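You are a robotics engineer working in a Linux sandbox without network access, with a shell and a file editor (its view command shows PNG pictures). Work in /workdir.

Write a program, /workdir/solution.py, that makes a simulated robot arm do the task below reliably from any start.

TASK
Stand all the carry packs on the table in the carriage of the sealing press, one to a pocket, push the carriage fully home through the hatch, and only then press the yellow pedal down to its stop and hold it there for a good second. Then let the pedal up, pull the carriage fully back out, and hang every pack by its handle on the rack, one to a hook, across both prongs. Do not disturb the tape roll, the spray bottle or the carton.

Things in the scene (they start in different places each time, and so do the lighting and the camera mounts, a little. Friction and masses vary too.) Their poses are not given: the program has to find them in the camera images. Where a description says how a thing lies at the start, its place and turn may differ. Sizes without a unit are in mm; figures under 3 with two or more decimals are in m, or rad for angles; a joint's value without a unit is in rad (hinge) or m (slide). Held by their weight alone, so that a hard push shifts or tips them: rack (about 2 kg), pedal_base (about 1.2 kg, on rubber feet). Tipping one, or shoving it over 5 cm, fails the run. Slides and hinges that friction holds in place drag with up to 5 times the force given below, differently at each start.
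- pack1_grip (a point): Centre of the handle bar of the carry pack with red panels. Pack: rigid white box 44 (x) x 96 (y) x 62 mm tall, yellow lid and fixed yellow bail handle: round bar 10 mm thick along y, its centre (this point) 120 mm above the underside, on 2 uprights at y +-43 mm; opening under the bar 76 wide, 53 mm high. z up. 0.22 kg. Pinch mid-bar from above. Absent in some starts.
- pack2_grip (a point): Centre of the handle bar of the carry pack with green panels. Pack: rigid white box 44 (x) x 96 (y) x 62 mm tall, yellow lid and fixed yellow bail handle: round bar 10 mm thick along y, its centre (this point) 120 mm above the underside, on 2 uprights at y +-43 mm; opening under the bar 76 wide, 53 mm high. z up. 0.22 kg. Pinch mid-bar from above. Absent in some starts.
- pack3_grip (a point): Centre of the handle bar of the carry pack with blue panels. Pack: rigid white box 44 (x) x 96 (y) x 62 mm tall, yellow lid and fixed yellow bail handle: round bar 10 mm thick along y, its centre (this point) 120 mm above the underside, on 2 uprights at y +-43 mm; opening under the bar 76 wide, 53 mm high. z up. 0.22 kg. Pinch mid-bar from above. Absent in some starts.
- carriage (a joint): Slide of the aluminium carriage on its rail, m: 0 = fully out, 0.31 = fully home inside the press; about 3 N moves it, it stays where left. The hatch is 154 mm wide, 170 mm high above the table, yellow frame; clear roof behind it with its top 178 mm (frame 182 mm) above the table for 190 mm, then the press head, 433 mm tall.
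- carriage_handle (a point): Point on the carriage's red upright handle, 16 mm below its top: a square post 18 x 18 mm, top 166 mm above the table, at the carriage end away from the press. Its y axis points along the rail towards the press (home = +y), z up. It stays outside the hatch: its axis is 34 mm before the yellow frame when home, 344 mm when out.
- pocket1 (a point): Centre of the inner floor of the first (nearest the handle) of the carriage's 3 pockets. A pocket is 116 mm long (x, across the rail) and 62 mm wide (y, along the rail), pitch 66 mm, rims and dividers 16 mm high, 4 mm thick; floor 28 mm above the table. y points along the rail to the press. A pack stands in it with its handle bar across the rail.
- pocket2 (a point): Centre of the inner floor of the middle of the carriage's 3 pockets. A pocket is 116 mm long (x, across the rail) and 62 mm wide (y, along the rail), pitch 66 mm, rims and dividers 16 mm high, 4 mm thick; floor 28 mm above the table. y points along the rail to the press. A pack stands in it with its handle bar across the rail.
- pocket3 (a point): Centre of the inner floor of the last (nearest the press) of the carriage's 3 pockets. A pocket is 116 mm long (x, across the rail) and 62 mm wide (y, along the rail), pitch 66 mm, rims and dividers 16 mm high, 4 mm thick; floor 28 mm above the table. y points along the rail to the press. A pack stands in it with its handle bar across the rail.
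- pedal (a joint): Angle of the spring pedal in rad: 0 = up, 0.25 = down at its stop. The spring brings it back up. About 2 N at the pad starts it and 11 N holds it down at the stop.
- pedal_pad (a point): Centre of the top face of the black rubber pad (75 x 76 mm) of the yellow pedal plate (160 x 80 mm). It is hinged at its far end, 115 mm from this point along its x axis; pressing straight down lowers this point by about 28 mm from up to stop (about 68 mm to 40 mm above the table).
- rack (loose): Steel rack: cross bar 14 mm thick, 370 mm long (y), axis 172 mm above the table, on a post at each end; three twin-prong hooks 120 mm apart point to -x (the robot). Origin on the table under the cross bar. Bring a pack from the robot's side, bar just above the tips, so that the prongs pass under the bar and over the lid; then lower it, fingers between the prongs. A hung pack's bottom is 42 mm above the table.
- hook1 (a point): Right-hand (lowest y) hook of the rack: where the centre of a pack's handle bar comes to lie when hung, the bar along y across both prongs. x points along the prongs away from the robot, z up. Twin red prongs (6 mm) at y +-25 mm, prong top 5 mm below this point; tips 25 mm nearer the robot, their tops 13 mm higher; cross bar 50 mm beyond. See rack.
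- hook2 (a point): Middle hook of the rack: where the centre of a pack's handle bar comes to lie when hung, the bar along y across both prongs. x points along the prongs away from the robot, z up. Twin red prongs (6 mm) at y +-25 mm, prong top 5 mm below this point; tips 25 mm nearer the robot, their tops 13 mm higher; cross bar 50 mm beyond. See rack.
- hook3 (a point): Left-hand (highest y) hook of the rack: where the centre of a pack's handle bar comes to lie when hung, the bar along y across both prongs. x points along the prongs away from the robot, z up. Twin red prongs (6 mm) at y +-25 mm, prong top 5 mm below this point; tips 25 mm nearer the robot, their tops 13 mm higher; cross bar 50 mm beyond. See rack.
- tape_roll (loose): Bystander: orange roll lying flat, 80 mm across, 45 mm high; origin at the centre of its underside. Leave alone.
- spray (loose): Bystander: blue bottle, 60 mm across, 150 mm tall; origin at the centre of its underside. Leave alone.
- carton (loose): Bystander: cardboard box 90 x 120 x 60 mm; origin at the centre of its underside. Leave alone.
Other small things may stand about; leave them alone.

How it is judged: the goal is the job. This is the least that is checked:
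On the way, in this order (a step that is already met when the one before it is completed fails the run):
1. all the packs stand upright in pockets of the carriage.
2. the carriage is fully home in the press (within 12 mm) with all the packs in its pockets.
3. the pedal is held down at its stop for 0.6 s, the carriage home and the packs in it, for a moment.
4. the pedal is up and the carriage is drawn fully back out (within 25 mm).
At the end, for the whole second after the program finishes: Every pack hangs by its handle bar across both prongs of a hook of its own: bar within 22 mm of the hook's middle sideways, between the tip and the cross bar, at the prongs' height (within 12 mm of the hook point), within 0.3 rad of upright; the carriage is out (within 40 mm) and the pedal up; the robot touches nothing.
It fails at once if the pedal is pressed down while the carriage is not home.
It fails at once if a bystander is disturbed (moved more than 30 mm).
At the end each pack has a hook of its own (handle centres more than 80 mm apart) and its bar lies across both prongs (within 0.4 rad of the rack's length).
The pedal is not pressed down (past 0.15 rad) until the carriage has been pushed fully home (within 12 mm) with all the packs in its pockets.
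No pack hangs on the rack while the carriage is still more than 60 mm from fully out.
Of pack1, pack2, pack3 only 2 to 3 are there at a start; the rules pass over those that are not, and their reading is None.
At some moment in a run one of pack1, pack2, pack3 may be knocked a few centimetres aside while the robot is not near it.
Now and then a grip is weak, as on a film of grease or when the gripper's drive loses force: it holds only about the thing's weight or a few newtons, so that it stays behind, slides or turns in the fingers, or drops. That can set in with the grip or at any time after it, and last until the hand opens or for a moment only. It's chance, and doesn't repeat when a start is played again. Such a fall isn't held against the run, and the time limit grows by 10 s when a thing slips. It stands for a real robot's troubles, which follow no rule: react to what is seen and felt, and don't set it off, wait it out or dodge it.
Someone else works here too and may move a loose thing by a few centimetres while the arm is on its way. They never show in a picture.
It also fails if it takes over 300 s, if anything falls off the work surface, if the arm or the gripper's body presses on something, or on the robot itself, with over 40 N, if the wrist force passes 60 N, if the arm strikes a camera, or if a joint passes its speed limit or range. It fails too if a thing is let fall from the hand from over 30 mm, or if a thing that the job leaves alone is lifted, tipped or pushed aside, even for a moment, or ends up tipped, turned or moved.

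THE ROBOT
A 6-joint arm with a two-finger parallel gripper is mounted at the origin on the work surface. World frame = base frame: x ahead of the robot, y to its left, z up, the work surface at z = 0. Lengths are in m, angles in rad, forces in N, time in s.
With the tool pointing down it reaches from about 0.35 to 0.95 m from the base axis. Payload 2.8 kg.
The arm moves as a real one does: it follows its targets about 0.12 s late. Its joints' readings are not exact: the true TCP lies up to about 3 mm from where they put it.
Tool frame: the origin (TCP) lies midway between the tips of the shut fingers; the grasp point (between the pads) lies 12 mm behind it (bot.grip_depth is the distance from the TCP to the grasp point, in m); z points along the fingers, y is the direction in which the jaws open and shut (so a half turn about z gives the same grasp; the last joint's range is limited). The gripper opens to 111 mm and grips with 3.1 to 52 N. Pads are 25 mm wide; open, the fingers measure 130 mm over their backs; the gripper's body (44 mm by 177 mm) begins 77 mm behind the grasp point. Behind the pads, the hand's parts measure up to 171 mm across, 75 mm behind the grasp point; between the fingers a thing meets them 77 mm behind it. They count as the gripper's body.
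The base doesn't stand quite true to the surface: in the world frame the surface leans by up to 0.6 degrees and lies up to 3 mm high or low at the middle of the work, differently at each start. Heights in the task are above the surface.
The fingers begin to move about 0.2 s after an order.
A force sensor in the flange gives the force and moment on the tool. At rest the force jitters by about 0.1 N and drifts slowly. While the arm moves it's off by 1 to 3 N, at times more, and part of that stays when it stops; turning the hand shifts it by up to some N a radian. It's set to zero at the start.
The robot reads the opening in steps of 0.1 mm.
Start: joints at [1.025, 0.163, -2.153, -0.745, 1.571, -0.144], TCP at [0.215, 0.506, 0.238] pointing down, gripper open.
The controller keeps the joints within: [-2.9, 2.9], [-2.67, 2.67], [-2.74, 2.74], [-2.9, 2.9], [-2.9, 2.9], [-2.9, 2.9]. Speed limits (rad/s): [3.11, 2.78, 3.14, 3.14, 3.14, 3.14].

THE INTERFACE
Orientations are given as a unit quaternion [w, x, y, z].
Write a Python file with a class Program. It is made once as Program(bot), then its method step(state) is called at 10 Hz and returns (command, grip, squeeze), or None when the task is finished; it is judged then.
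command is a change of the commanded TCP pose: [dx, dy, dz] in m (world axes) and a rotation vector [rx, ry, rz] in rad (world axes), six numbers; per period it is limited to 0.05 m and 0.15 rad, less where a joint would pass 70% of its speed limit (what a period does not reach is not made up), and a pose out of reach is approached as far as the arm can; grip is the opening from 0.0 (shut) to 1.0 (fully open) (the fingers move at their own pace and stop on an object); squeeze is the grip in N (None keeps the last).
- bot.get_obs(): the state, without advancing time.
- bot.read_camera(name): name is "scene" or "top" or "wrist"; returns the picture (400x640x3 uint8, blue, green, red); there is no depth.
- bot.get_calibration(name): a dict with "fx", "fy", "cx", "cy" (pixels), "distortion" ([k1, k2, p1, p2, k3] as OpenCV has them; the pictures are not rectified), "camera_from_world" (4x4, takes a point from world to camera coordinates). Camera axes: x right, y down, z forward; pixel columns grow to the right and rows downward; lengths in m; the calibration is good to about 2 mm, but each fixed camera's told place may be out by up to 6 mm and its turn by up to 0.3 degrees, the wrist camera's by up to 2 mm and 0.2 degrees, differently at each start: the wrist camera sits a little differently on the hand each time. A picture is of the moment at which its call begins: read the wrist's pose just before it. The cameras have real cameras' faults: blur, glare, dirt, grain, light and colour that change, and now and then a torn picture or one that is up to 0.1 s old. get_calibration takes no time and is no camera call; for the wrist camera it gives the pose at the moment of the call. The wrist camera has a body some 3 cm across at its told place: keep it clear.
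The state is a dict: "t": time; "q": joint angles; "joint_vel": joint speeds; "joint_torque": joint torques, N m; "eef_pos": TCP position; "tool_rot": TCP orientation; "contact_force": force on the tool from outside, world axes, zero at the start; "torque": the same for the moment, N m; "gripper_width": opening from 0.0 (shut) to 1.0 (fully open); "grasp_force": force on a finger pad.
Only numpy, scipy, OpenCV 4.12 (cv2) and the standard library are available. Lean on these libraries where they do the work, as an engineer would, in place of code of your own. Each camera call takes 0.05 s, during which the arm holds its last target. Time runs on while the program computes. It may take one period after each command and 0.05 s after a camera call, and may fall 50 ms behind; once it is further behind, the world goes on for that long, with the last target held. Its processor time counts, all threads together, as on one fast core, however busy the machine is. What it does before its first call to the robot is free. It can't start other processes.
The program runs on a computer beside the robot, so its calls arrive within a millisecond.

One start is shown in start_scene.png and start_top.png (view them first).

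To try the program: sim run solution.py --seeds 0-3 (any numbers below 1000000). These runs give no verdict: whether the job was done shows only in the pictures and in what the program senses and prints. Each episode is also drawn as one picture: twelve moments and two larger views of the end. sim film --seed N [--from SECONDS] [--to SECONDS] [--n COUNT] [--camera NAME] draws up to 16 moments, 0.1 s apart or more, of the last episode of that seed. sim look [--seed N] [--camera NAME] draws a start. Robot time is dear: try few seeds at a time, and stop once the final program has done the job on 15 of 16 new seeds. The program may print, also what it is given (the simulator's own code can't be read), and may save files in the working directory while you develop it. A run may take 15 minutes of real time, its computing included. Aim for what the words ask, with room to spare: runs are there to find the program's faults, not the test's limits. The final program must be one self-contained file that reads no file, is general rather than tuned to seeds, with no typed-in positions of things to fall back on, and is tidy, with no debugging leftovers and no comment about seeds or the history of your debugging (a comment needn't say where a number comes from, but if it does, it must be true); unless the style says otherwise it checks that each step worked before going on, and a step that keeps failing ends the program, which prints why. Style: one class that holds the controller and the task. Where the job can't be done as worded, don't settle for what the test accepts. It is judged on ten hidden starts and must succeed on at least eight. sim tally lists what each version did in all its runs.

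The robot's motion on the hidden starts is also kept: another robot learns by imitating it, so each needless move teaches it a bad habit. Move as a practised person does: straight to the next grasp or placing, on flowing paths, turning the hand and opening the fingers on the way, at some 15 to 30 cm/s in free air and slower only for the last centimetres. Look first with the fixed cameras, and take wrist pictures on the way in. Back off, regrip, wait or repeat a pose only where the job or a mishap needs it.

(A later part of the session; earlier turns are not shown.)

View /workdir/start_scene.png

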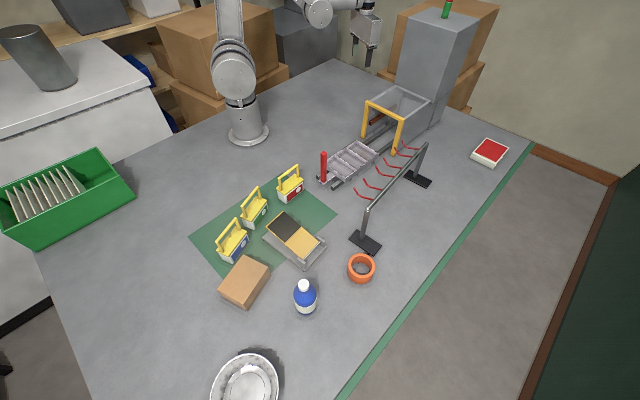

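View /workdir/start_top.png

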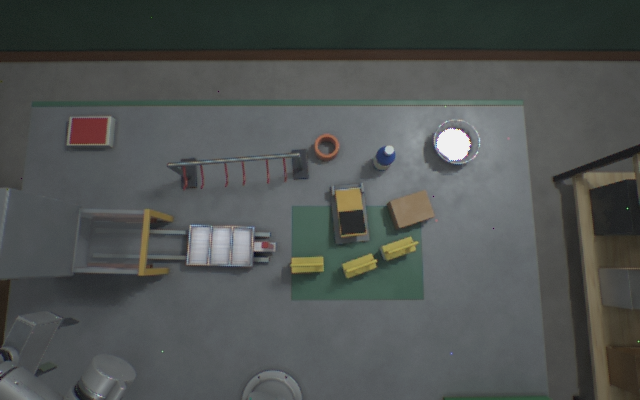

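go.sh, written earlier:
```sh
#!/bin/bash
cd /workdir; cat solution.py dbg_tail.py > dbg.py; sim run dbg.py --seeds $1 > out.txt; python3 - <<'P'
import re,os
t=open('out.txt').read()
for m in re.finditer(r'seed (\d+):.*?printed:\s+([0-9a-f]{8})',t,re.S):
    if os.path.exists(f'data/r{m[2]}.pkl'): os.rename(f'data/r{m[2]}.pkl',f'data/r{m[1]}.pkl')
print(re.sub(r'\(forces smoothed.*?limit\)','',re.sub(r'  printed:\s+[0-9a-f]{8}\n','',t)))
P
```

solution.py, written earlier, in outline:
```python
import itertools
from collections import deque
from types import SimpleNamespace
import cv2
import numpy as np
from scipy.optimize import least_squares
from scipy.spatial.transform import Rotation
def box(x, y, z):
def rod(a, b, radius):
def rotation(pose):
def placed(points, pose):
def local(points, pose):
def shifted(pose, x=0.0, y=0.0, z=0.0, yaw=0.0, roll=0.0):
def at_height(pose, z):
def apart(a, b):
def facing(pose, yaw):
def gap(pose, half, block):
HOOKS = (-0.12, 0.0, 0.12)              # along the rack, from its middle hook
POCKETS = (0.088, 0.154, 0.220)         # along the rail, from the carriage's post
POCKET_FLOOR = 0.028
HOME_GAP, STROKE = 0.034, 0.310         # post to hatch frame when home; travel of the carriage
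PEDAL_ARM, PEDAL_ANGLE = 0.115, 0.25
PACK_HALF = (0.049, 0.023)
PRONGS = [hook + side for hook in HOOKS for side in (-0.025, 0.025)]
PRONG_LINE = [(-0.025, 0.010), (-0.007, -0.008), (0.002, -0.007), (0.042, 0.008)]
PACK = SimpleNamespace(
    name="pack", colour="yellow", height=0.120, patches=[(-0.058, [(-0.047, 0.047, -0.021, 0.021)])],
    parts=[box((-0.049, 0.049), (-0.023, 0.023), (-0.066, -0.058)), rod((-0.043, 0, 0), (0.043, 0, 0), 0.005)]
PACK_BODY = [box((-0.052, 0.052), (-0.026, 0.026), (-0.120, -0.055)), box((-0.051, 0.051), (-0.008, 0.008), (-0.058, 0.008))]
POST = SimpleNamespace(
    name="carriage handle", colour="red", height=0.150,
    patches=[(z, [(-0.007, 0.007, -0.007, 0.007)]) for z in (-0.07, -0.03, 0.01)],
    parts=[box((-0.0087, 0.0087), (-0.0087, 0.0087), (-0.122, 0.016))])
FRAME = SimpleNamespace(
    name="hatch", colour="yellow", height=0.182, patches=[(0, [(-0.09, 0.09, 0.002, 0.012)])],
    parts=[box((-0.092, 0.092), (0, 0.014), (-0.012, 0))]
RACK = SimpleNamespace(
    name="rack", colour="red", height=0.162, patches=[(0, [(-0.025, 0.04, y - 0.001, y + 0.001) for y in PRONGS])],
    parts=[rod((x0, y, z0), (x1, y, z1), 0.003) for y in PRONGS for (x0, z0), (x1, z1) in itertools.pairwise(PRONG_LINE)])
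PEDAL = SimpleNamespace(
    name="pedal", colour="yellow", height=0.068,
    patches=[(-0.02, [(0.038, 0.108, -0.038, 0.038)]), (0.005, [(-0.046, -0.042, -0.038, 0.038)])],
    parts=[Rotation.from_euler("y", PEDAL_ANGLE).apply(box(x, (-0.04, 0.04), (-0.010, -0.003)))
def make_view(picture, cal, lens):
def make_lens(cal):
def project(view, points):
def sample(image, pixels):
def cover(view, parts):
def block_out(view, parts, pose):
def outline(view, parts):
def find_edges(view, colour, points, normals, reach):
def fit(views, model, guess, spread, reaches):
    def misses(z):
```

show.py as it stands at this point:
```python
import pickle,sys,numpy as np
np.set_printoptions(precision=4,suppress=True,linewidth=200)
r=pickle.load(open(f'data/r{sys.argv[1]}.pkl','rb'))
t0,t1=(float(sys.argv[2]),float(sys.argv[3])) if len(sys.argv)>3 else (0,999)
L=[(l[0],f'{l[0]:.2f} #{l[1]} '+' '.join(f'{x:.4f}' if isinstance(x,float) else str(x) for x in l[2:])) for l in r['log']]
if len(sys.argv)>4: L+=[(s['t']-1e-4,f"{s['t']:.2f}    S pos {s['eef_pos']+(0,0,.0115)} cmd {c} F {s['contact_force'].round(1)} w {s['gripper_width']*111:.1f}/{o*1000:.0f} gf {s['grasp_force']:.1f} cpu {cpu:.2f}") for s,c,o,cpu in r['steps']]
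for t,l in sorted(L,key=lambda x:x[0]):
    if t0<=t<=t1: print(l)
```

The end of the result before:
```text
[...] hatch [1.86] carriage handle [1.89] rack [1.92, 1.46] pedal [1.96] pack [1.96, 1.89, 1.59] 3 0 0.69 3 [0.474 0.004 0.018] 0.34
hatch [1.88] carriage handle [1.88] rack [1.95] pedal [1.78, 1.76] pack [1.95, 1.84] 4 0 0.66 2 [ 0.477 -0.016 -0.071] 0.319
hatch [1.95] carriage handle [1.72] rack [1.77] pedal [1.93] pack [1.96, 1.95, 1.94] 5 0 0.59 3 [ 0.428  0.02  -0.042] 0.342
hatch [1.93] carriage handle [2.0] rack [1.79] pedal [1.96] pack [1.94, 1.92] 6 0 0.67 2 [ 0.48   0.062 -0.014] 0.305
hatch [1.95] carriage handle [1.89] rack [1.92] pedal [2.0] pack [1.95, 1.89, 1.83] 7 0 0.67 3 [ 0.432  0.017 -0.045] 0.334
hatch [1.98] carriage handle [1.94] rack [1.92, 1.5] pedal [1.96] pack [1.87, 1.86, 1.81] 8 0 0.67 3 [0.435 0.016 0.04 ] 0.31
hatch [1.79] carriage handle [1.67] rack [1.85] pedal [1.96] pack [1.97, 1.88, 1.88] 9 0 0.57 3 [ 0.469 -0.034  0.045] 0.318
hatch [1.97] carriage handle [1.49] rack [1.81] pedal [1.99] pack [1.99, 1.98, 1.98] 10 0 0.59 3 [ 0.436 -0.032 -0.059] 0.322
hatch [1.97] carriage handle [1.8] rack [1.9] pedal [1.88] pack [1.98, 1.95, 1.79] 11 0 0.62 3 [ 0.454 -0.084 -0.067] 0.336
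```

```bash
cd /workdir; time ./go.sh 3,11 ; python3 show.py 3
```

```text
seed 3: ran (23.07 s, 0.25 s of it while the program computed)
  peaks : {'wrist_N': 61.6, 'joint_speed': 0.57}; upsets: ['pack1 was moved 25 mm at 2.2 s']
    Stopped at 22.9 s: on the rim
seed 11: ran (9.37 s, 0.32 s of it while the program computed)
  peaks : {'wrist_N': 57.92, 'joint_speed': 0.34}
    Stopped at 8.1 s: on the rim
seed 3 drawn, picture: /workdir/pics/film_27_3.png
seed 11 drawn, picture: /workdir/pics/film_27_11.png
2 run

0.00 #3 survey [0.4685 0.3442 0.182  0.0179 0.     0.    ] [0.4746 0.0038 0.15   0.0179 0.     0.    ] [0.5998 0.1316 0.162  0.0514 0.     0.    ] [ 0.575  -0.1916  0.068   0.2339  0.      0.    ] [ 0.4386 -0.1177  0.12    1.3832  0.      0.    ] [ 0.4444 -0.2373  0.12    2.0672  0.      0.    ] [ 0.4159 -0.4411  0.12    1.1808  0.      0.    ]
2.85 #4 watch pack [ 0.4268 -0.0898  0.1183  1.3489  0.      0.    ] 0.9059
3.00 #5 watch pack [ 0.4271 -0.0897  0.1204  1.3579  0.      0.    ] 0.7872
3.15 #6 watch pack [ 0.4274 -0.0893  0.1213  1.3578  0.      0.    ] 0.7865
3.30 #7 watch pack [ 0.4274 -0.0894  0.1213  1.359   0.      0.    ] 0.8023
4.45 #7 picked 0.0091 [ 0.0003  0.0001 -0.0006  0.0002 -0.0017  0.0001]
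6.35 #8 grip pack [-0.0001 -0.0001 -0.0081  0.0043  0.0206  0.0006] 1.0000
6.35 #8 watch carriage handle [0.4696 0.0031 0.137  0.0179 0.     0.    ] 0.9600
6.50 #9 grip pack [ 0.0001 -0.0015 -0.0085  0.0023  0.0258  0.0303] 1.0000
6.50 #9 watch carriage handle [0.4661 0.0053 0.1345 0.0179 0.     0.    ] 0.9400
6.65 #10 grip pack [-0.0013  0.0003 -0.0068  0.0114  0.0021 -0.002 ] 1.0000
6.65 #10 watch carriage handle [ 0.4687 -0.0001  0.1348  0.0179  0.      0.    ] 0.9000
6.80 #11 grip pack [-0.0006  0.0002 -0.0084  0.0065  0.0137 -0.0032] 1.0000
6.80 #11 watch carriage handle [ 0.4685 -0.0005  0.1351  0.0179  0.      0.    ] 0.8776
6.95 #12 grip pack [-0.001   0.0003 -0.0068  0.011   0.0075 -0.0033] 1.0000
6.95 #12 watch carriage handle [ 0.4681 -0.0026  0.1262  0.0179  0.      0.    ] 0.9535
7.20 #12 post moved [-0.006  -0.0043 -0.0152  0.      0.      0.    ]
8.00 #12 seated [ 0.0006  0.0019  0.0015  0.0012 -0.004   0.0022] [-5.7068  1.7245 15.8269]
10.20 #13 watch pack [ 0.4474 -0.2311  0.1278 -1.1     0.      0.    ] 0.9101
10.35 #14 watch pack [ 0.4479 -0.2321  0.1286 -1.0893  0.      0.    ] 0.8706
11.60 #14 picked 0.0085 [ 0.0002  0.0003 -0.0009 -0.0001 -0.0009 -0.0007]
13.50 #15 grip pack [-0.0005  0.0001 -0.0133  0.002   0.038   0.006 ] 1.0000
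13.50 #15 watch carriage handle [0.4691 0.0067 0.1358 0.0179 0.     0.    ] 0.9000
13.65 #16 grip pack [-0.0011  0.0009 -0.0133  0.0103  0.0317  0.0007] 1.0000
13.65 #16 watch carriage handle [0.4693 0.0052 0.136  0.0179 0.     0.    ] 0.9200
13.80 #17 grip pack [-0.0011  0.0005 -0.0124  0.0121  0.0292  0.0021] 0.9688
13.80 #17 watch carriage handle [0.4689 0.0038 0.135  0.0179 0.     0.    ] 0.9000
14.25 #17 post moved [0.0006 0.0057 0.001  0.     0.     0.    ]
15.05 #17 seated [ 0.0009  0.0003  0.0011  0.0003 -0.0031 -0.0005] [-7.2711 -3.865  19.1125]
17.75 #18 watch pack [ 0.4155 -0.4391  0.1122  1.1988  0.      0.    ] 0.8793
17.90 #19 watch pack [ 0.4165 -0.4378  0.1169  1.1897  0.      0.    ] 0.9579
18.05 #20 watch pack [ 0.4166 -0.4376  0.1179  1.1884  0.      0.    ] 0.9789
19.30 #20 picked 0.0091 [ 0.0005  0.0007 -0.0011  0.0011 -0.002   0.0006]
21.60 #21 grip pack [-0.0021 -0.0004 -0.0032  0.0005  0.0089  0.0035] 1.0000
21.60 #21 watch carriage handle [ 0.4571 -0.0108  0.1358  0.0179  0.      0.    ] 0.0000
21.75 #22 grip pack [-0.0022 -0.0001 -0.002   0.0039  0.0052  0.0018] 1.0000
21.75 #22 watch carriage handle [0.4672 0.0053 0.1297 0.0179 0.     0.    ] 0.9487
21.90 #23 grip pack [-0.0022  0.     -0.0016  0.0053  0.0046 -0.0009] 1.0000
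21.90 #23 watch carriage handle [0.4681 0.006  0.1343 0.0179 0.     0.    ] 0.8600
22.35 #23 post moved [-0.0015  0.0004 -0.0038  0.      0.      0.    ]
22.95 #23 seated [ 0.0057 -0.0008  0.016  -0.0038 -0.0213  0.004 ] [-8.2358  7.1042 45.745 ]

real	0m41.753s
user	0m0.080s
sys	0m0.035s
```

```bash
cd /workdir; python3 show.py 3 2.5 9 s; python3 show.py 11; cat > pic.py <<'E'
import pickle,sys,numpy as np,cv2
r=pickle.load(open(f'data/r{sys.argv[1]}.pkl','rb'))
ims=[]
for i in map(int,sys.argv[2:]):
    im=r['pics'][i][3].copy(); cv2.putText(im,f"#{i} t={r['pics'][i][1]['t']:.2f}",(5,20),0,.6,(255,255,0),2); ims.append(im)
if len(ims)%2: ims.append(ims[0]*0)
cv2.imwrite('a.png',np.vstack([np.hstack(ims[i:i+2]) for i in range(0,len(ims),2)]))
E
python3 pic.py 3 4 7 8 12 15 17 21 23
```

View /workdir/a.png

```text
2.55    S pos [0.3892 0.012  0.2061] cmd [ 0.4128 -0.0458  0.2013  1.3584  0.0002  0.    ] F [-1.2 -0.3 -0.3] w 43.9/44 gf 0.0 cpu 0.00
2.65    S pos [ 0.3988 -0.014   0.204 ] cmd [ 0.4222 -0.072   0.199   1.3675  0.0001  0.    ] F [-0.1  0.2 -2.2] w 43.9/44 gf 0.0 cpu 0.00
2.75    S pos [ 0.4083 -0.0401  0.2018] cmd [ 0.4309 -0.096   0.1969  1.3757  0.0001  0.    ] F [ 0.1 -0.  -0.8] w 43.9/44 gf 0.0 cpu 0.00
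2.85    S pos [ 0.4177 -0.0659  0.1995] cmd [ 0.4352 -0.1087  0.1914  1.3778  0.      0.    ] F [ 0.4 -0.  -0.6] w 43.9/44 gf 0.0 cpu 0.08
2.85 #4 watch pack [ 0.4268 -0.0898  0.1183  1.3489  0.      0.    ] 0.9059
3.00    S pos [ 0.4272 -0.0939  0.1953] cmd [ 0.4354 -0.11    0.1826  1.3743  0.      0.    ] F [-1.1 -0.5 -1.6] w 43.9/44 gf 0.0 cpu 0.04
3.00 #5 watch pack [ 0.4271 -0.0897  0.1204  1.3579  0.      0.    ] 0.7872
3.15    S pos [ 0.4336 -0.1068  0.1914] cmd [ 0.4322 -0.1023  0.1701  1.3668  0.      0.    ] F [-0.6 -0.5 -0.1] w 43.9/44 gf 0.0 cpu 0.03
3.15 #6 watch pack [ 0.4274 -0.0893  0.1213  1.3578  0.      0.    ] 0.7865
3.30    S pos [ 0.4379 -0.1099  0.185 ] cmd [ 0.4295 -0.0954  0.1593  1.3616  0.      0.    ] F [ 0.1 -0.7 -0.4] w 43.9/44 gf 0.0 cpu 0.03
3.30 #7 watch pack [ 0.4274 -0.0894  0.1213  1.359   0.      0.    ] 0.8023
3.45    S pos [ 0.4344 -0.1062  0.1726] cmd [ 0.4278 -0.0912  0.1492  1.3589  0.      0.    ] F [-0.6 -0.6 -0.8] w 43.9/44 gf 0.0 cpu 0.00
3.55    S pos [ 0.4331 -0.1014  0.165 ] cmd [ 0.4272 -0.0896  0.14    1.3578  0.      0.    ] F [-1.3  0.8  0.1] w 43.9/44 gf 0.0 cpu 0.00
3.65    S pos [ 0.4313 -0.0967  0.1547] cmd [ 0.4272 -0.0896  0.13    1.3578  0.      0.    ] F [-0.5 -0.8  0.2] w 43.9/44 gf 0.0 cpu 0.00
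3.75    S pos [ 0.4304 -0.0945  0.1446] cmd [ 0.4272 -0.0896  0.1233  1.3578  0.      0.    ] F [-0.4  0.9 -0.3] w 43.9/44 gf 0.0 cpu 0.00
3.85    S pos [ 0.4302 -0.094   0.1348] cmd [ 0.4272 -0.0896  0.1199  1.3578  0.      0.    ] F [-1.2 -0.2 -0.9] w 43.9/0 gf 0.0 cpu 0.00
3.95    S pos [ 0.4294 -0.0937  0.1262] cmd [ 0.4272 -0.0896  0.1198  1.3578  0.      0.    ] F [ 0.   0.5 -0.8] w 43.9/0 gf 0.0 cpu 0.00
4.05    S pos [ 0.4285 -0.0929  0.1213] cmd [ 0.4272 -0.0896  0.1198  1.3578  0.      0.    ] F [-1.  -0.6 -0.8] w 43.9/0 gf 0.0 cpu 0.00
4.15    S pos [ 0.428  -0.0915  0.1205] cmd [ 0.4272 -0.0896  0.1198  1.3578  0.      0.    ] F [-0.6 -0.7 -0.5] w 36.4/0 gf 0.0 cpu 0.00
4.25    S pos [ 0.428  -0.0904  0.1205] cmd [ 0.4272 -0.0896  0.1198  1.3578  0.      0.    ] F [-0.4 -0.2 -0.3] w 24.6/0 gf 0.0 cpu 0.00
4.35    S pos [ 0.4277 -0.0897  0.1203] cmd [ 0.4272 -0.0896  0.1198  1.3578  0.      0.    ] F [-1.1 -0.6 -0.7] w 12.4/0 gf 0.0 cpu 0.00
4.45    S pos [ 0.4276 -0.0894  0.1202] cmd [ 0.4272 -0.0896  0.1248  1.3578  0.      0.    ] F [-1.9 -1.6  1.2] w 9.1/0 gf 40.0 cpu 0.00
4.45 #7 picked 0.0091 [ 0.0003  0.0001 -0.0006  0.0002 -0.0017  0.0001]
4.55    S pos [ 0.4277 -0.0893  0.1205] cmd [ 0.4272 -0.0896  0.1315  1.3578  0.      0.    ] F [-1.3 -0.3 -3.8] w 9.1/0 gf 40.0 cpu 0.00
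4.65    S pos [ 0.4262 -0.0887  0.1226] cmd [ 0.4275 -0.0877  0.1473  1.3498  0.      0.    ] F [-0.7  0.5 -4.2] w 9.1/0 gf 40.0 cpu 0.01
4.75    S pos [ 0.4233 -0.0872  0.1284] cmd [ 0.428  -0.0839  0.1672  1.3336  0.      0.    ] F [-0.1 -0.4 -5. ] w 9.1/0 gf 40.0 cpu 0.00
4.85    S pos [ 0.4224 -0.0852  0.1408] cmd [ 0.4288 -0.0782  0.1947  1.3093  0.      0.    ] F [-0.8  0.1 -6. ] w 9.1/0 gf 40.0 cpu 0.00
4.95    S pos [ 0.4237 -0.0821  0.1609] cmd [ 0.4296 -0.0725  0.2221  1.285   0.      0.    ] F [-1.7 -0.2 -4.9] w 9.1/0 gf 40.0 cpu 0.00
5.05    S pos [ 0.4252 -0.0772  0.187 ] cmd [ 0.4304 -0.0669  0.2495  1.2608  0.      0.    ] F [ 0.3 -0.8 -4.7] w 9.1/0 gf 40.0 cpu 0.00
5.15    S pos [ 0.4272 -0.072   0.2166] cmd [ 0.4312 -0.0612  0.2769  1.2365  0.      0.    ] F [-0.2 -0.6 -3.7] w 9.1/0 gf 40.0 cpu 0.00
5.25    S pos [ 0.4285 -0.0664  0.2449] cmd [ 0.4328 -0.0492  0.2964  1.1851  0.      0.    ] F [-0.2 -1.6 -3.4] w 9.1/0 gf 40.0 cpu 0.00
5.35    S pos [ 0.4296 -0.0602  0.2717] cmd [ 0.4355 -0.0298  0.3068  1.1022  0.      0.    ] F [ 0.4 -1.  -2.9] w 9.1/0 gf 40.0 cpu 0.00
5.45    S pos [ 0.4315 -0.0492  0.2932] cmd [ 0.4392 -0.003   0.308   0.9879  0.      0.    ] F [ 0.6 -2.1 -1.7] w 9.1/0 gf 40.0 cpu 0.00
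5.55    S pos [ 0.4341 -0.0311  0.305 ] cmd [0.4431 0.0247 0.3078 0.8694 0.     0.    ] F [ 0.9 -2.1 -2.9] w 9.1/0 gf 40.0 cpu 0.00
5.65    S pos [ 0.4372 -0.0061  0.3087] cmd [0.4469 0.0522 0.3055 0.7518 0.     0.    ] F [ 0.6 -0.5 -2.7] w 9.1/0 gf 40.0 cpu 0.00
5.75    S pos [0.4401 0.0215 0.3094] cmd [0.4506 0.0794 0.3012 0.6353 0.     0.    ] F [ 1.  -0.7 -2.1] w 9.1/0 gf 40.0 cpu 0.00
5.85    S pos [0.442  0.0492 0.3058] cmd [0.4544 0.1065 0.295  0.5196 0.     0.    ] F [-0.3 -1.3 -3.8] w 9.1/0 gf 40.0 cpu 0.00
5.95    S pos [0.4458 0.0763 0.3017] cmd [0.4581 0.1335 0.2888 0.404  0.     0.    ] F [ 1.2 -1.4 -3.4] w 9.1/0 gf 40.0 cpu 0.00
6.05    S pos [0.4495 0.1032 0.296 ] cmd [0.4619 0.1606 0.2827 0.2883 0.     0.    ] F [-0.  -2.1 -2.1] w 9.1/0 gf 40.0 cpu 0.00
6.15    S pos [0.4532 0.13   0.2897] cmd [0.4656 0.1876 0.2765 0.1726 0.     0.    ] F [ 0.2 -2.5 -3. ] w 9.1/0 gf 40.0 cpu 0.00
6.25    S pos [0.4569 0.1568 0.2836] cmd [0.4685 0.2087 0.2717 0.0825 0.     0.    ] F [ 0.4 -1.4 -3.3] w 9.1/0 gf 40.0 cpu 0.00
6.35    S pos [0.4605 0.183  0.2774] cmd [0.4699 0.2207 0.2639 0.0309 0.     0.    ] F [-0.2 -0.1 -4.2] w 9.1/0 gf 40.0 cpu 0.04
6.35 #8 grip pack [-0.0001 -0.0001 -0.0081  0.0043  0.0206  0.0006] 1.0000
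6.35 #8 watch carriage handle [0.4696 0.0031 0.137  0.0179 0.     0.    ] 0.9600
6.50    S pos [0.4631 0.2087 0.2689] cmd [0.4695 0.2238 0.2533 0.0179 0.     0.    ] F [-0.  -1.8 -3.3] w 9.1/0 gf 40.0 cpu 0.05
6.50 #9 grip pack [ 0.0001 -0.0015 -0.0085  0.0023  0.0258  0.0303] 1.0000
6.50 #9 watch carriage handle [0.4661 0.0053 0.1345 0.0179 0.     0.    ] 0.9400
6.65    S pos [0.4652 0.2203 0.2629] cmd [0.4684 0.2235 0.2383 0.0179 0.     0.    ] F [-0.4 -1.6 -3.4] w 9.1/0 gf 40.0 cpu 0.05
6.65 #10 grip pack [-0.0013  0.0003 -0.0068  0.0114  0.0021 -0.002 ] 1.0000
6.65 #10 watch carriage handle [ 0.4687 -0.0001  0.1348  0.0179  0.      0.    ] 0.9000
6.80    S pos [0.4707 0.2249 0.257 ] cmd [0.4672 0.2229 0.2234 0.0179 0.     0.    ] F [ 0.3 -2.1 -2.8] w 9.1/0 gf 40.0 cpu 0.04
6.80 #11 grip pack [-0.0006  0.0002 -0.0084  0.0065  0.0137 -0.0032] 1.0000
6.80 #11 watch carriage handle [ 0.4685 -0.0005  0.1351  0.0179  0.      0.    ] 0.8776
6.95    S pos [0.469  0.2244 0.2403] cmd [0.4663 0.2217 0.2085 0.0179 0.     0.    ] F [-0.1 -2.3 -3.7] w 9.1/0 gf 40.0 cpu 0.05
6.95 #12 grip pack [-0.001   0.0003 -0.0068  0.011   0.0075 -0.0033] 1.0000
6.95 #12 watch carriage handle [ 0.4681 -0.0026  0.1262  0.0179  0.      0.    ] 0.9535
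7.10    S pos [0.4677 0.2241 0.225 ] cmd [0.4654 0.2205 0.1951 0.0179 0.     0.    ] F [ 0.3 -2.6 -3.6] w 9.1/0 gf 40.0 cpu 0.00
7.20    S pos [0.4675 0.224  0.2145] cmd [0.4648 0.2198 0.1833 0.0179 0.     0.    ] F [ 1.1 -2.2 -2.3] w 9.1/0 gf 40.0 cpu 0.00
7.20 #12 post moved [-0.006  -0.0043 -0.0152  0.      0.      0.    ]
7.30    S pos [0.466  0.2235 0.2004] cmd [0.4646 0.2195 0.174  0.0179 0.     0.    ] F [-0.1 -2.  -4.1] w 9.1/0 gf 40.0 cpu 0.00
7.40    S pos [0.4648 0.2232 0.1875] cmd [0.4646 0.2195 0.1665 0.0179 0.     0.    ] F [ 0.1 -1.8 -3.9] w 9.1/0 gf 40.0 cpu 0.00
7.50    S pos [0.4642 0.223  0.1773] cmd [0.4646 0.2195 0.1607 0.0179 0.     0.    ] F [ 1.3 -2.4 -3.3] w 9.1/0 gf 40.0 cpu 0.00
7.60    S pos [0.4642 0.223  0.1696] cmd [0.4646 0.2195 0.1557 0.0179 0.     0.    ] F [ 0.4 -2.5 -2.8] w 9.1/0 gf 40.0 cpu 0.00
7.70    S pos [0.4642 0.2228 0.1633] cmd [0.4646 0.2195 0.1509 0.0179 0.     0.    ] F [ 0.4 -2.4 -3. ] w 9.1/0 gf 40.0 cpu 0.00
7.80    S pos [0.4641 0.2227 0.1577] cmd [0.4646 0.2195 0.1477 0.0179 0.     0.    ] F [ 0.1 -2.5 -3.3] w 9.1/0 gf 40.0 cpu 0.00
7.90    S pos [0.4643 0.2218 0.1527] cmd [0.4646 0.2195 0.1462 0.0179 0.     0.    ] F [-0.  -2.1 -2.6] w 9.1/0 gf 40.0 cpu 0.00
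8.00    S pos [0.4652 0.2214 0.1497] cmd [0.4646 0.2195 0.1462 0.0179 0.     0.    ] F [-5.7  1.7 15.8] w 9.1/36 gf 40.0 cpu 0.00
8.00 #12 seated [ 0.0006  0.0019  0.0015  0.0012 -0.004   0.0022] [-5.7068  1.7245 15.8269]
8.10    S pos [0.4668 0.2218 0.1496] cmd [0.4646 0.2195 0.1462 0.0179 0.     0.    ] F [-6.6  1.4 20.5] w 9.1/36 gf 40.0 cpu 0.00
8.20    S pos [0.4669 0.2218 0.1496] cmd [0.4646 0.2195 0.1462 0.0179 0.     0.    ] F [-6.2  1.  18.1] w 9.1/36 gf 40.0 cpu 0.00
8.30    S pos [0.4663 0.2209 0.1487] cmd [0.4646 0.2195 0.1555 0.0179 0.     0.    ] F [ 0.3 -2.1  0.2] w 16.7/36 gf 0.0 cpu 0.00
8.40    S pos [0.4658 0.2204 0.1481] cmd [0.4646 0.2195 0.1672 0.0179 0.     0.    ] F [ 0.8 -3.1  0.2] w 28.5/36 gf 0.0 cpu 0.00
8.50    S pos [0.4607 0.2186 0.1479] cmd [0.4643 0.2121 0.1814 0.0002 0.     0.    ] F [ 0.3 -2.1 -2.2] w 35.0/44 gf 0.0 cpu 0.01
8.60    S pos [0.4594 0.2174 0.1582] cmd [ 0.4636  0.1954  0.187  -0.0396  0.      0.    ] F [ 0.6 -1.2 -1.4] w 35.9/44 gf 0.0 cpu 0.00
8.70    S pos [0.4604 0.2115 0.1729] cmd [ 0.4624  0.1695  0.191  -0.1017  0.      0.    ] F [-0.4 -1.  -1.5] w 36.0/44 gf 0.0 cpu 0.00
8.80    S pos [0.4648 0.1977 0.186 ] cmd [ 0.4612  0.1416  0.1932 -0.1684  0.      0.    ] F [ 0.3 -0.7  0.3] w 42.1/44 gf 0.0 cpu 0.00
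8.90    S pos [0.4641 0.1738 0.1902] cmd [ 0.4599  0.1137  0.1954 -0.2351  0.      0.    ] F [ 0.3 -2.1 -1.5] w 43.8/44 gf 0.0 cpu 0.00
9.00    S pos [0.4627 0.1461 0.1923] cmd [ 0.4587  0.0858  0.1976 -0.3018  0.      0.    ] F [ 1.2 -2.7 -1.2] w 43.9/44 gf 0.0 cpu 0.00
0.00 #3 survey [ 0.4764  0.2514  0.182  -0.0714  0.      0.    ] [ 0.4524 -0.0839  0.15   -0.0714  0.      0.    ] [0.6442 0.1425 0.162  0.0926 0.     0.    ] [ 0.5821 -0.2222  0.068   0.217   0.      0.    ] [ 0.4562 -0.1868  0.12    1.7442  0.      0.    ] [ 0.4449 -0.294   0.12    1.5013  0.      0.    ] [ 0.407  -0.4445  0.12    1.233   0.      0.    ]
3.22 #4 watch pack [ 0.4613 -0.1817  0.1287 -1.3874  0.      0.    ] 0.9451
3.37 #5 watch pack [ 0.4614 -0.1819  0.1244 -1.382   0.      0.    ] 0.9326
4.62 #5 picked 0.0091 [ 0.0005  0.0001 -0.0004 -0.0002 -0.0018 -0.    ]
6.52 #6 grip pack [-0.001  -0.0002 -0.0125 -0.0018  0.0464 -0.0043] 0.9667
6.52 #6 watch carriage handle [ 0.4443 -0.0953  0.1161 -0.0714  0.      0.    ] 0.8800
6.67 #7 grip pack [-0.0004 -0.0002 -0.0131 -0.0024  0.0578 -0.0027] 0.9667
6.67 #7 watch carriage handle [ 0.4417 -0.1053  0.1089 -0.0714  0.      0.    ] 0.9400
6.82 #8 grip pack [-0.0006  0.     -0.0136 -0.0033  0.055  -0.0036] 0.9333
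6.82 #8 watch carriage handle [ 0.4398 -0.1118  0.1051 -0.0714  0.      0.    ] 0.9200
6.97 #9 grip pack [-0.0008 -0.0025 -0.0129 -0.0041  0.0511  0.0368] 0.9333
6.97 #9 watch carriage handle [ 0.4383 -0.1164  0.1026 -0.0714  0.      0.    ] 0.9200
7.12 #10 grip pack [-0.0009 -0.0022 -0.0141 -0.005   0.0532  0.0314] 0.9355
7.12 #10 watch carriage handle [ 0.4393 -0.1153  0.1074 -0.0714  0.      0.    ] 0.8913
7.27 #11 grip pack [-0.0023 -0.     -0.0145 -0.0036  0.0313 -0.0041] 0.9310
7.27 #11 watch carriage handle [ 0.442  -0.1089  0.1037 -0.0714  0.      0.    ] 0.8478
7.42 #12 grip pack [-0.0015 -0.0001 -0.0139 -0.0017  0.0406 -0.0035] 0.9667
7.42 #12 watch carriage handle [ 0.4413 -0.1094  0.0967 -0.0714  0.      0.    ] 0.8409
7.57 #12 post moved [-0.0108 -0.0252 -0.0498  0.      0.      0.    ]
8.07 #12 seated [ 0.0003  0.0032  0.0148  0.006  -0.0044 -0.0006] [-8.7173  3.0371 31.0024]
```

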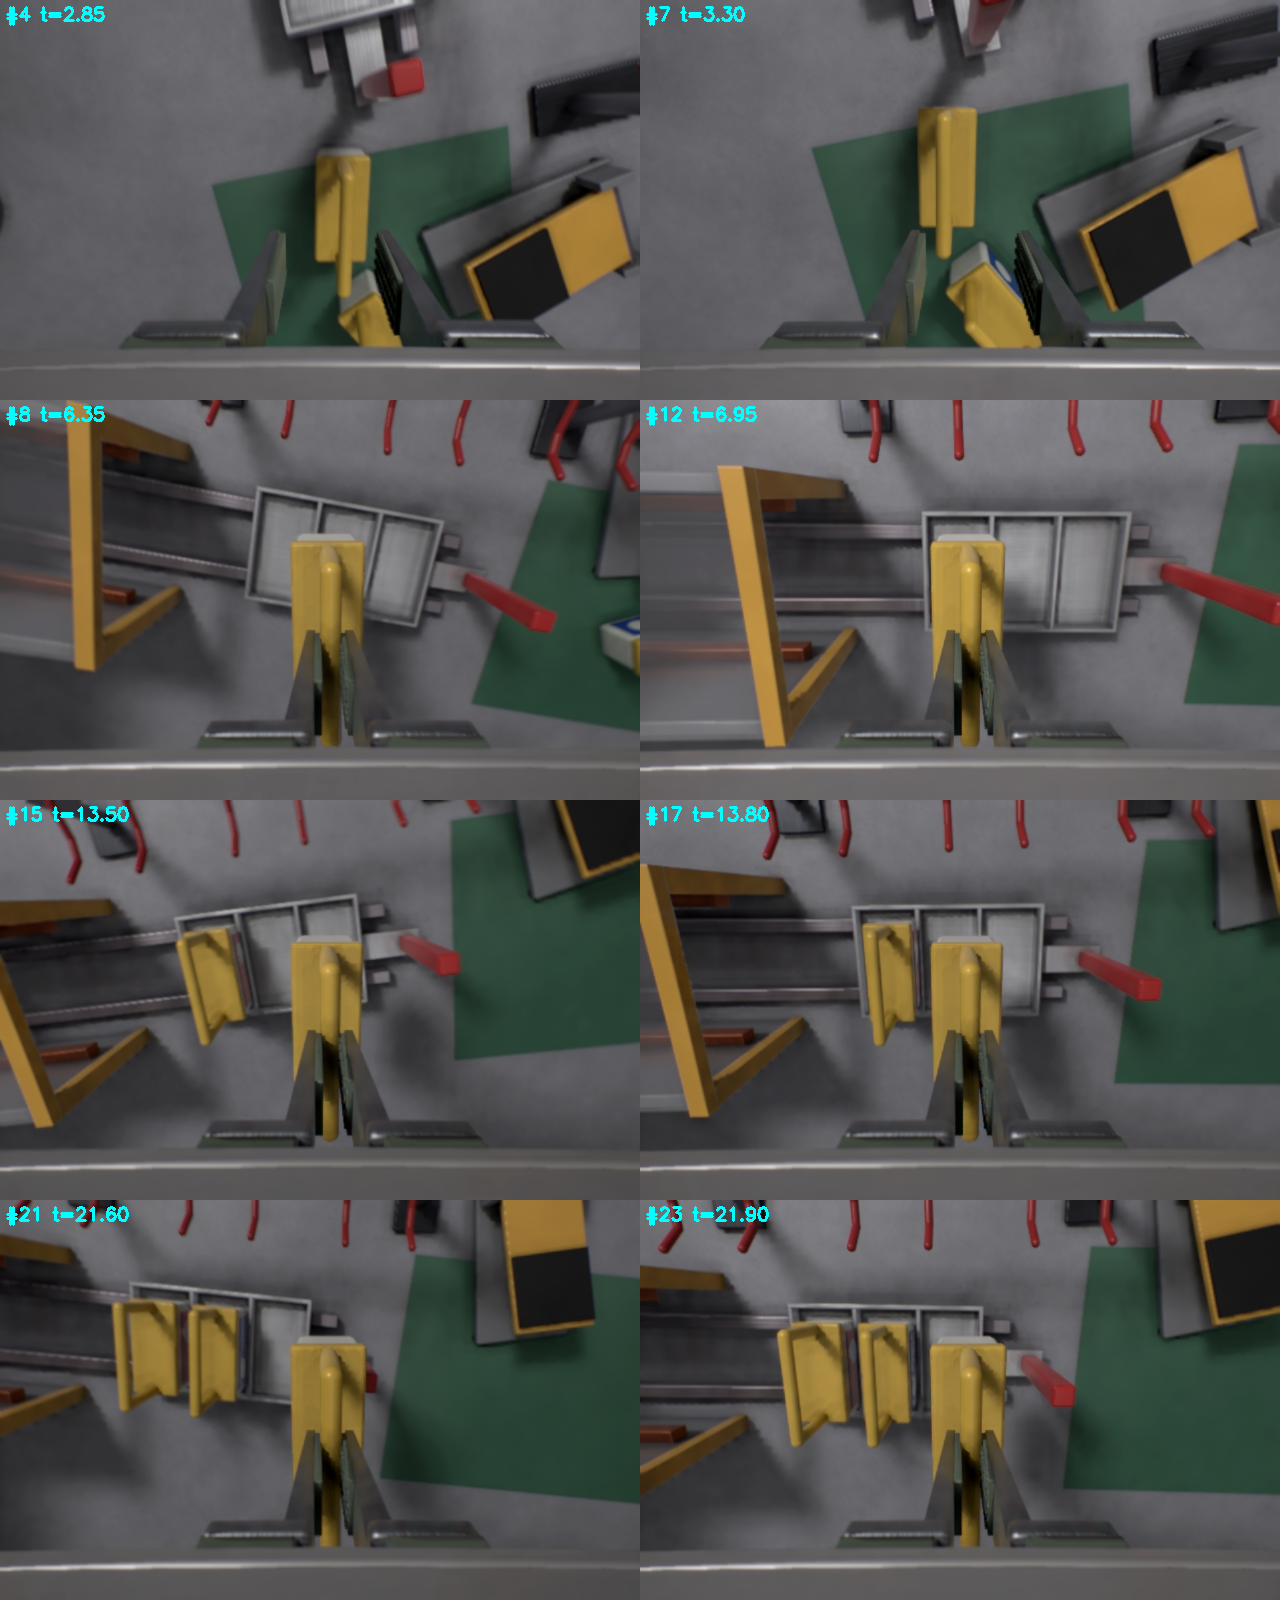

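```bash
cd /workdir; cat > off.py <<'E'
import pickle,sys,time,numpy as np,cv2,importlib
import solution as S
from solution import *
np.set_printoptions(precision=4,suppress=True,linewidth=200)
def load(seed): return pickle.load(open(f'data/r{seed}.pkl','rb'))
class Bot:
    grip_depth=.0115
    def __init__(s,r): s.r=r;s.i=0
    def get_obs(s): return s.r['pics'][s.i][1]
    def get_calibration(s,n):
        return s.r['pics'][s.i][2] if s.r['pics'][s.i][0]==n else next(p[2] for p in s.r['pics'] if p[0]==n)
    def read_camera(s,n): return s.r['pics'][s.i][3]
def views(r,idx):
    b=Bot(r);p=S.Program(b);out=[]
    for i in idx:
        b.i=i;n,st,c,im=r['pics'][i];v=p.wrist_view() if n=='wrist' else p.fixed_view(n);v.im=cv2.remap(im,*p.lenses[n].maps,1);out.append(v)
    return out
def draw(v,m,pose,k=3,size=(140,200),map=False):
    im=cv2.resize(cv2.cvtColor((v.maps[m.colour]*255).astype(np.uint8),8) if map else v.im,None,fx=k,fy=k,interpolation=cv2.INTER_CUBIC)
    P,n=outline(v,[placed(q,pose) for q in m.parts]);px=project(v,P)
    for u in px: cv2.circle(im,tuple(np.rint((u+.5)*k-.5).astype(int)),1,(255,128,0),-1)
    c=px.mean(0) if len(px) else project(v,pose[:3])
    return cv2.getRectSubPix(im,(size[0]*k,size[1]*k),tuple(c*k))
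E
cat > t3.py <<'E'
from off import *
r=load(3);V=views(r,[4,7,13,14,18,20,8,15,21]);ims=[]
sp=np.array([.015,.015,.01,.1,0,0])
for vs,g in((V[0:2],[0.4268,-0.0898,0.12,1.35,0,0]),(V[2:4],[0.4474,-0.2311,0.12,-1.1,0,0]),(V[4:6],[0.4166,-0.4376,0.12,1.1884,0,0])):
    g=np.array(g);print([fit([v],PACK,g,sp,(8,4,3))[0][:3] for v in vs],fit(vs,PACK,g,sp,(8,4,3)))
    ims.append(draw(vs[1],PACK,fit(vs,PACK,g,sp,(8,4,3))[0]))
ims2=[]
for v in V[6:]:
    p,q=fit([v],PACK,v.hand,np.array([.005,.005,.005,.02,0,0]),(10,4,3));print(local(p[:3],v.hand),q);ims2.append(draw(v,PACK,p))
V=views(r,[4,5,6,8,9,10,11,12,15,16,17,22,23]);g=np.array([.4724,.0105,.15,.018,0,0])
for v in V: print(fit([v],POST,g,np.array([.015,.015,0,0,0,0]),(16,8,4)),fit([v],FRAME,np.array([.4655,.35,.182,.018,0,0]),sp,(16,8,4)))
p,q=fit(V,POST,g,sp*(1,1,1,0,0,0),(16,8,4));print(p,q)
V2=views(load(11),[6,8,10]);
for v in V2:
    p2,q=fit([v],POST,np.array([.4524,-.0839,.15,-.07,0,0]),np.array([.015,.015,0,0,0,0]),(16,8,4));print(p2,q)
cv2.imwrite('a.png',np.vstack([np.hstack(ims),np.hstack(ims2),np.hstack([draw(V[3],POST,p),draw(V[3],POST,p,map=True),draw(V2[2],POST,p2)])]))
E
python3 t3.py
```

View /workdir/a.png

```text
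[array([ 0.4268, -0.0899,  0.1181]), array([ 0.4275, -0.0893,  0.1215])] (array([ 0.427 , -0.0898,  0.1196,  1.3521,  0.    ,  0.    ]), np.float64(0.8))
[array([ 0.4474, -0.2311,  0.1279]), array([ 0.4479, -0.2322,  0.1289])] (array([ 0.4474, -0.2313,  0.1275, -1.0933,  0.    ,  0.    ]), np.float64(0.8554913294797688))
[array([ 0.4155, -0.439 ,  0.1122]), array([ 0.4166, -0.4374,  0.1184])] (array([ 0.4163, -0.4378,  0.1174,  1.1916,  0.    ,  0.    ]), np.float64(0.9403973509933775))
[-0.0015 -0.0001 -0.0085] 0.96875
[-0.003   0.0004 -0.0144] 0.9393939393939394
[-0.0027 -0.0002 -0.0035] 1.0
(array([0.4716, 0.009 , 0.15  , 0.018 , 0.    , 0.    ]), np.float64(0.6)) (array([0.4655, 0.35  , 0.182 , 0.018 , 0.    , 0.    ]), 0.0)
(array([0.4719, 0.0094, 0.15  , 0.018 , 0.    , 0.    ]), np.float64(0.5128205128205128)) (array([0.4655, 0.35  , 0.182 , 0.018 , 0.    , 0.    ]), 0.0)
(array([0.4733, 0.0109, 0.15  , 0.018 , 0.    , 0.    ]), np.float64(0.5384615384615384)) (array([0.4655, 0.35  , 0.182 , 0.018 , 0.    , 0.    ]), 0.0)
(array([0.4727, 0.0123, 0.15  , 0.018 , 0.    , 0.    ]), np.float64(0.7)) (array([0.4658, 0.3528, 0.1784, 0.0279, 0.    , 0.    ]), np.float64(0.8543046357615894))
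(array([0.4703, 0.0173, 0.15  , 0.018 , 0.    , 0.    ]), np.float64(0.62)) (array([0.4677, 0.3564, 0.1759, 0.0088, 0.    , 0.    ]), np.float64(0.8758169934640523))
(array([0.4729, 0.0129, 0.15  , 0.018 , 0.    , 0.    ]), np.float64(0.74)) (array([0.465 , 0.3535, 0.1763, 0.024 , 0.    , 0.    ]), np.float64(0.863013698630137))
(array([0.473 , 0.0118, 0.15  , 0.018 , 0.    , 0.    ]), np.float64(0.723404255319149)) (array([0.4649, 0.3534, 0.1764, 0.0217, 0.    , 0.    ]), np.float64(0.8405797101449275))
(array([0.4729, 0.011 , 0.15  , 0.018 , 0.    , 0.    ]), np.float64(0.7560975609756098)) (array([0.4648, 0.3537, 0.1763, 0.0188, 0.    , 0.    ]), np.float64(0.8148148148148148))
(array([0.4724, 0.0119, 0.15  , 0.018 , 0.    , 0.    ]), np.float64(0.88)) (array([0.4637, 0.3587, 0.1731, 0.0303, 0.    , 0.    ]), np.float64(0.9719626168224299))
(array([0.4728, 0.0122, 0.15  , 0.018 , 0.    , 0.    ]), np.float64(0.84)) (array([0.4642, 0.356 , 0.1756, 0.028 , 0.    , 0.    ]), np.float64(0.9007633587786259))
(array([0.4728, 0.0122, 0.15  , 0.018 , 0.    , 0.    ]), np.float64(0.72)) (array([0.4647, 0.355 , 0.1763, 0.026 , 0.    , 0.    ]), np.float64(0.8832116788321168))
(array([0.4725, 0.011 , 0.15  , 0.018 , 0.    , 0.    ]), np.float64(0.74)) (array([0.4647, 0.3563, 0.1756, 0.0254, 0.    , 0.    ]), np.float64(0.9545454545454546))
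(array([0.4725, 0.0112, 0.15  , 0.018 , 0.    , 0.    ]), np.float64(0.74)) (array([0.4646, 0.3561, 0.1754, 0.0227, 0.    , 0.    ]), np.float64(0.9104477611940298))
[0.4717 0.0095 0.1454 0.018  0.     0.    ] 0.700164744645799
[ 0.455  -0.0757  0.15   -0.07    0.      0.    ] 0.32
[ 0.4551 -0.0752  0.15   -0.07    0.      0.    ] 0.18
[ 0.4544 -0.079   0.15   -0.07    0.      0.    ] 0.11627906976744186
```

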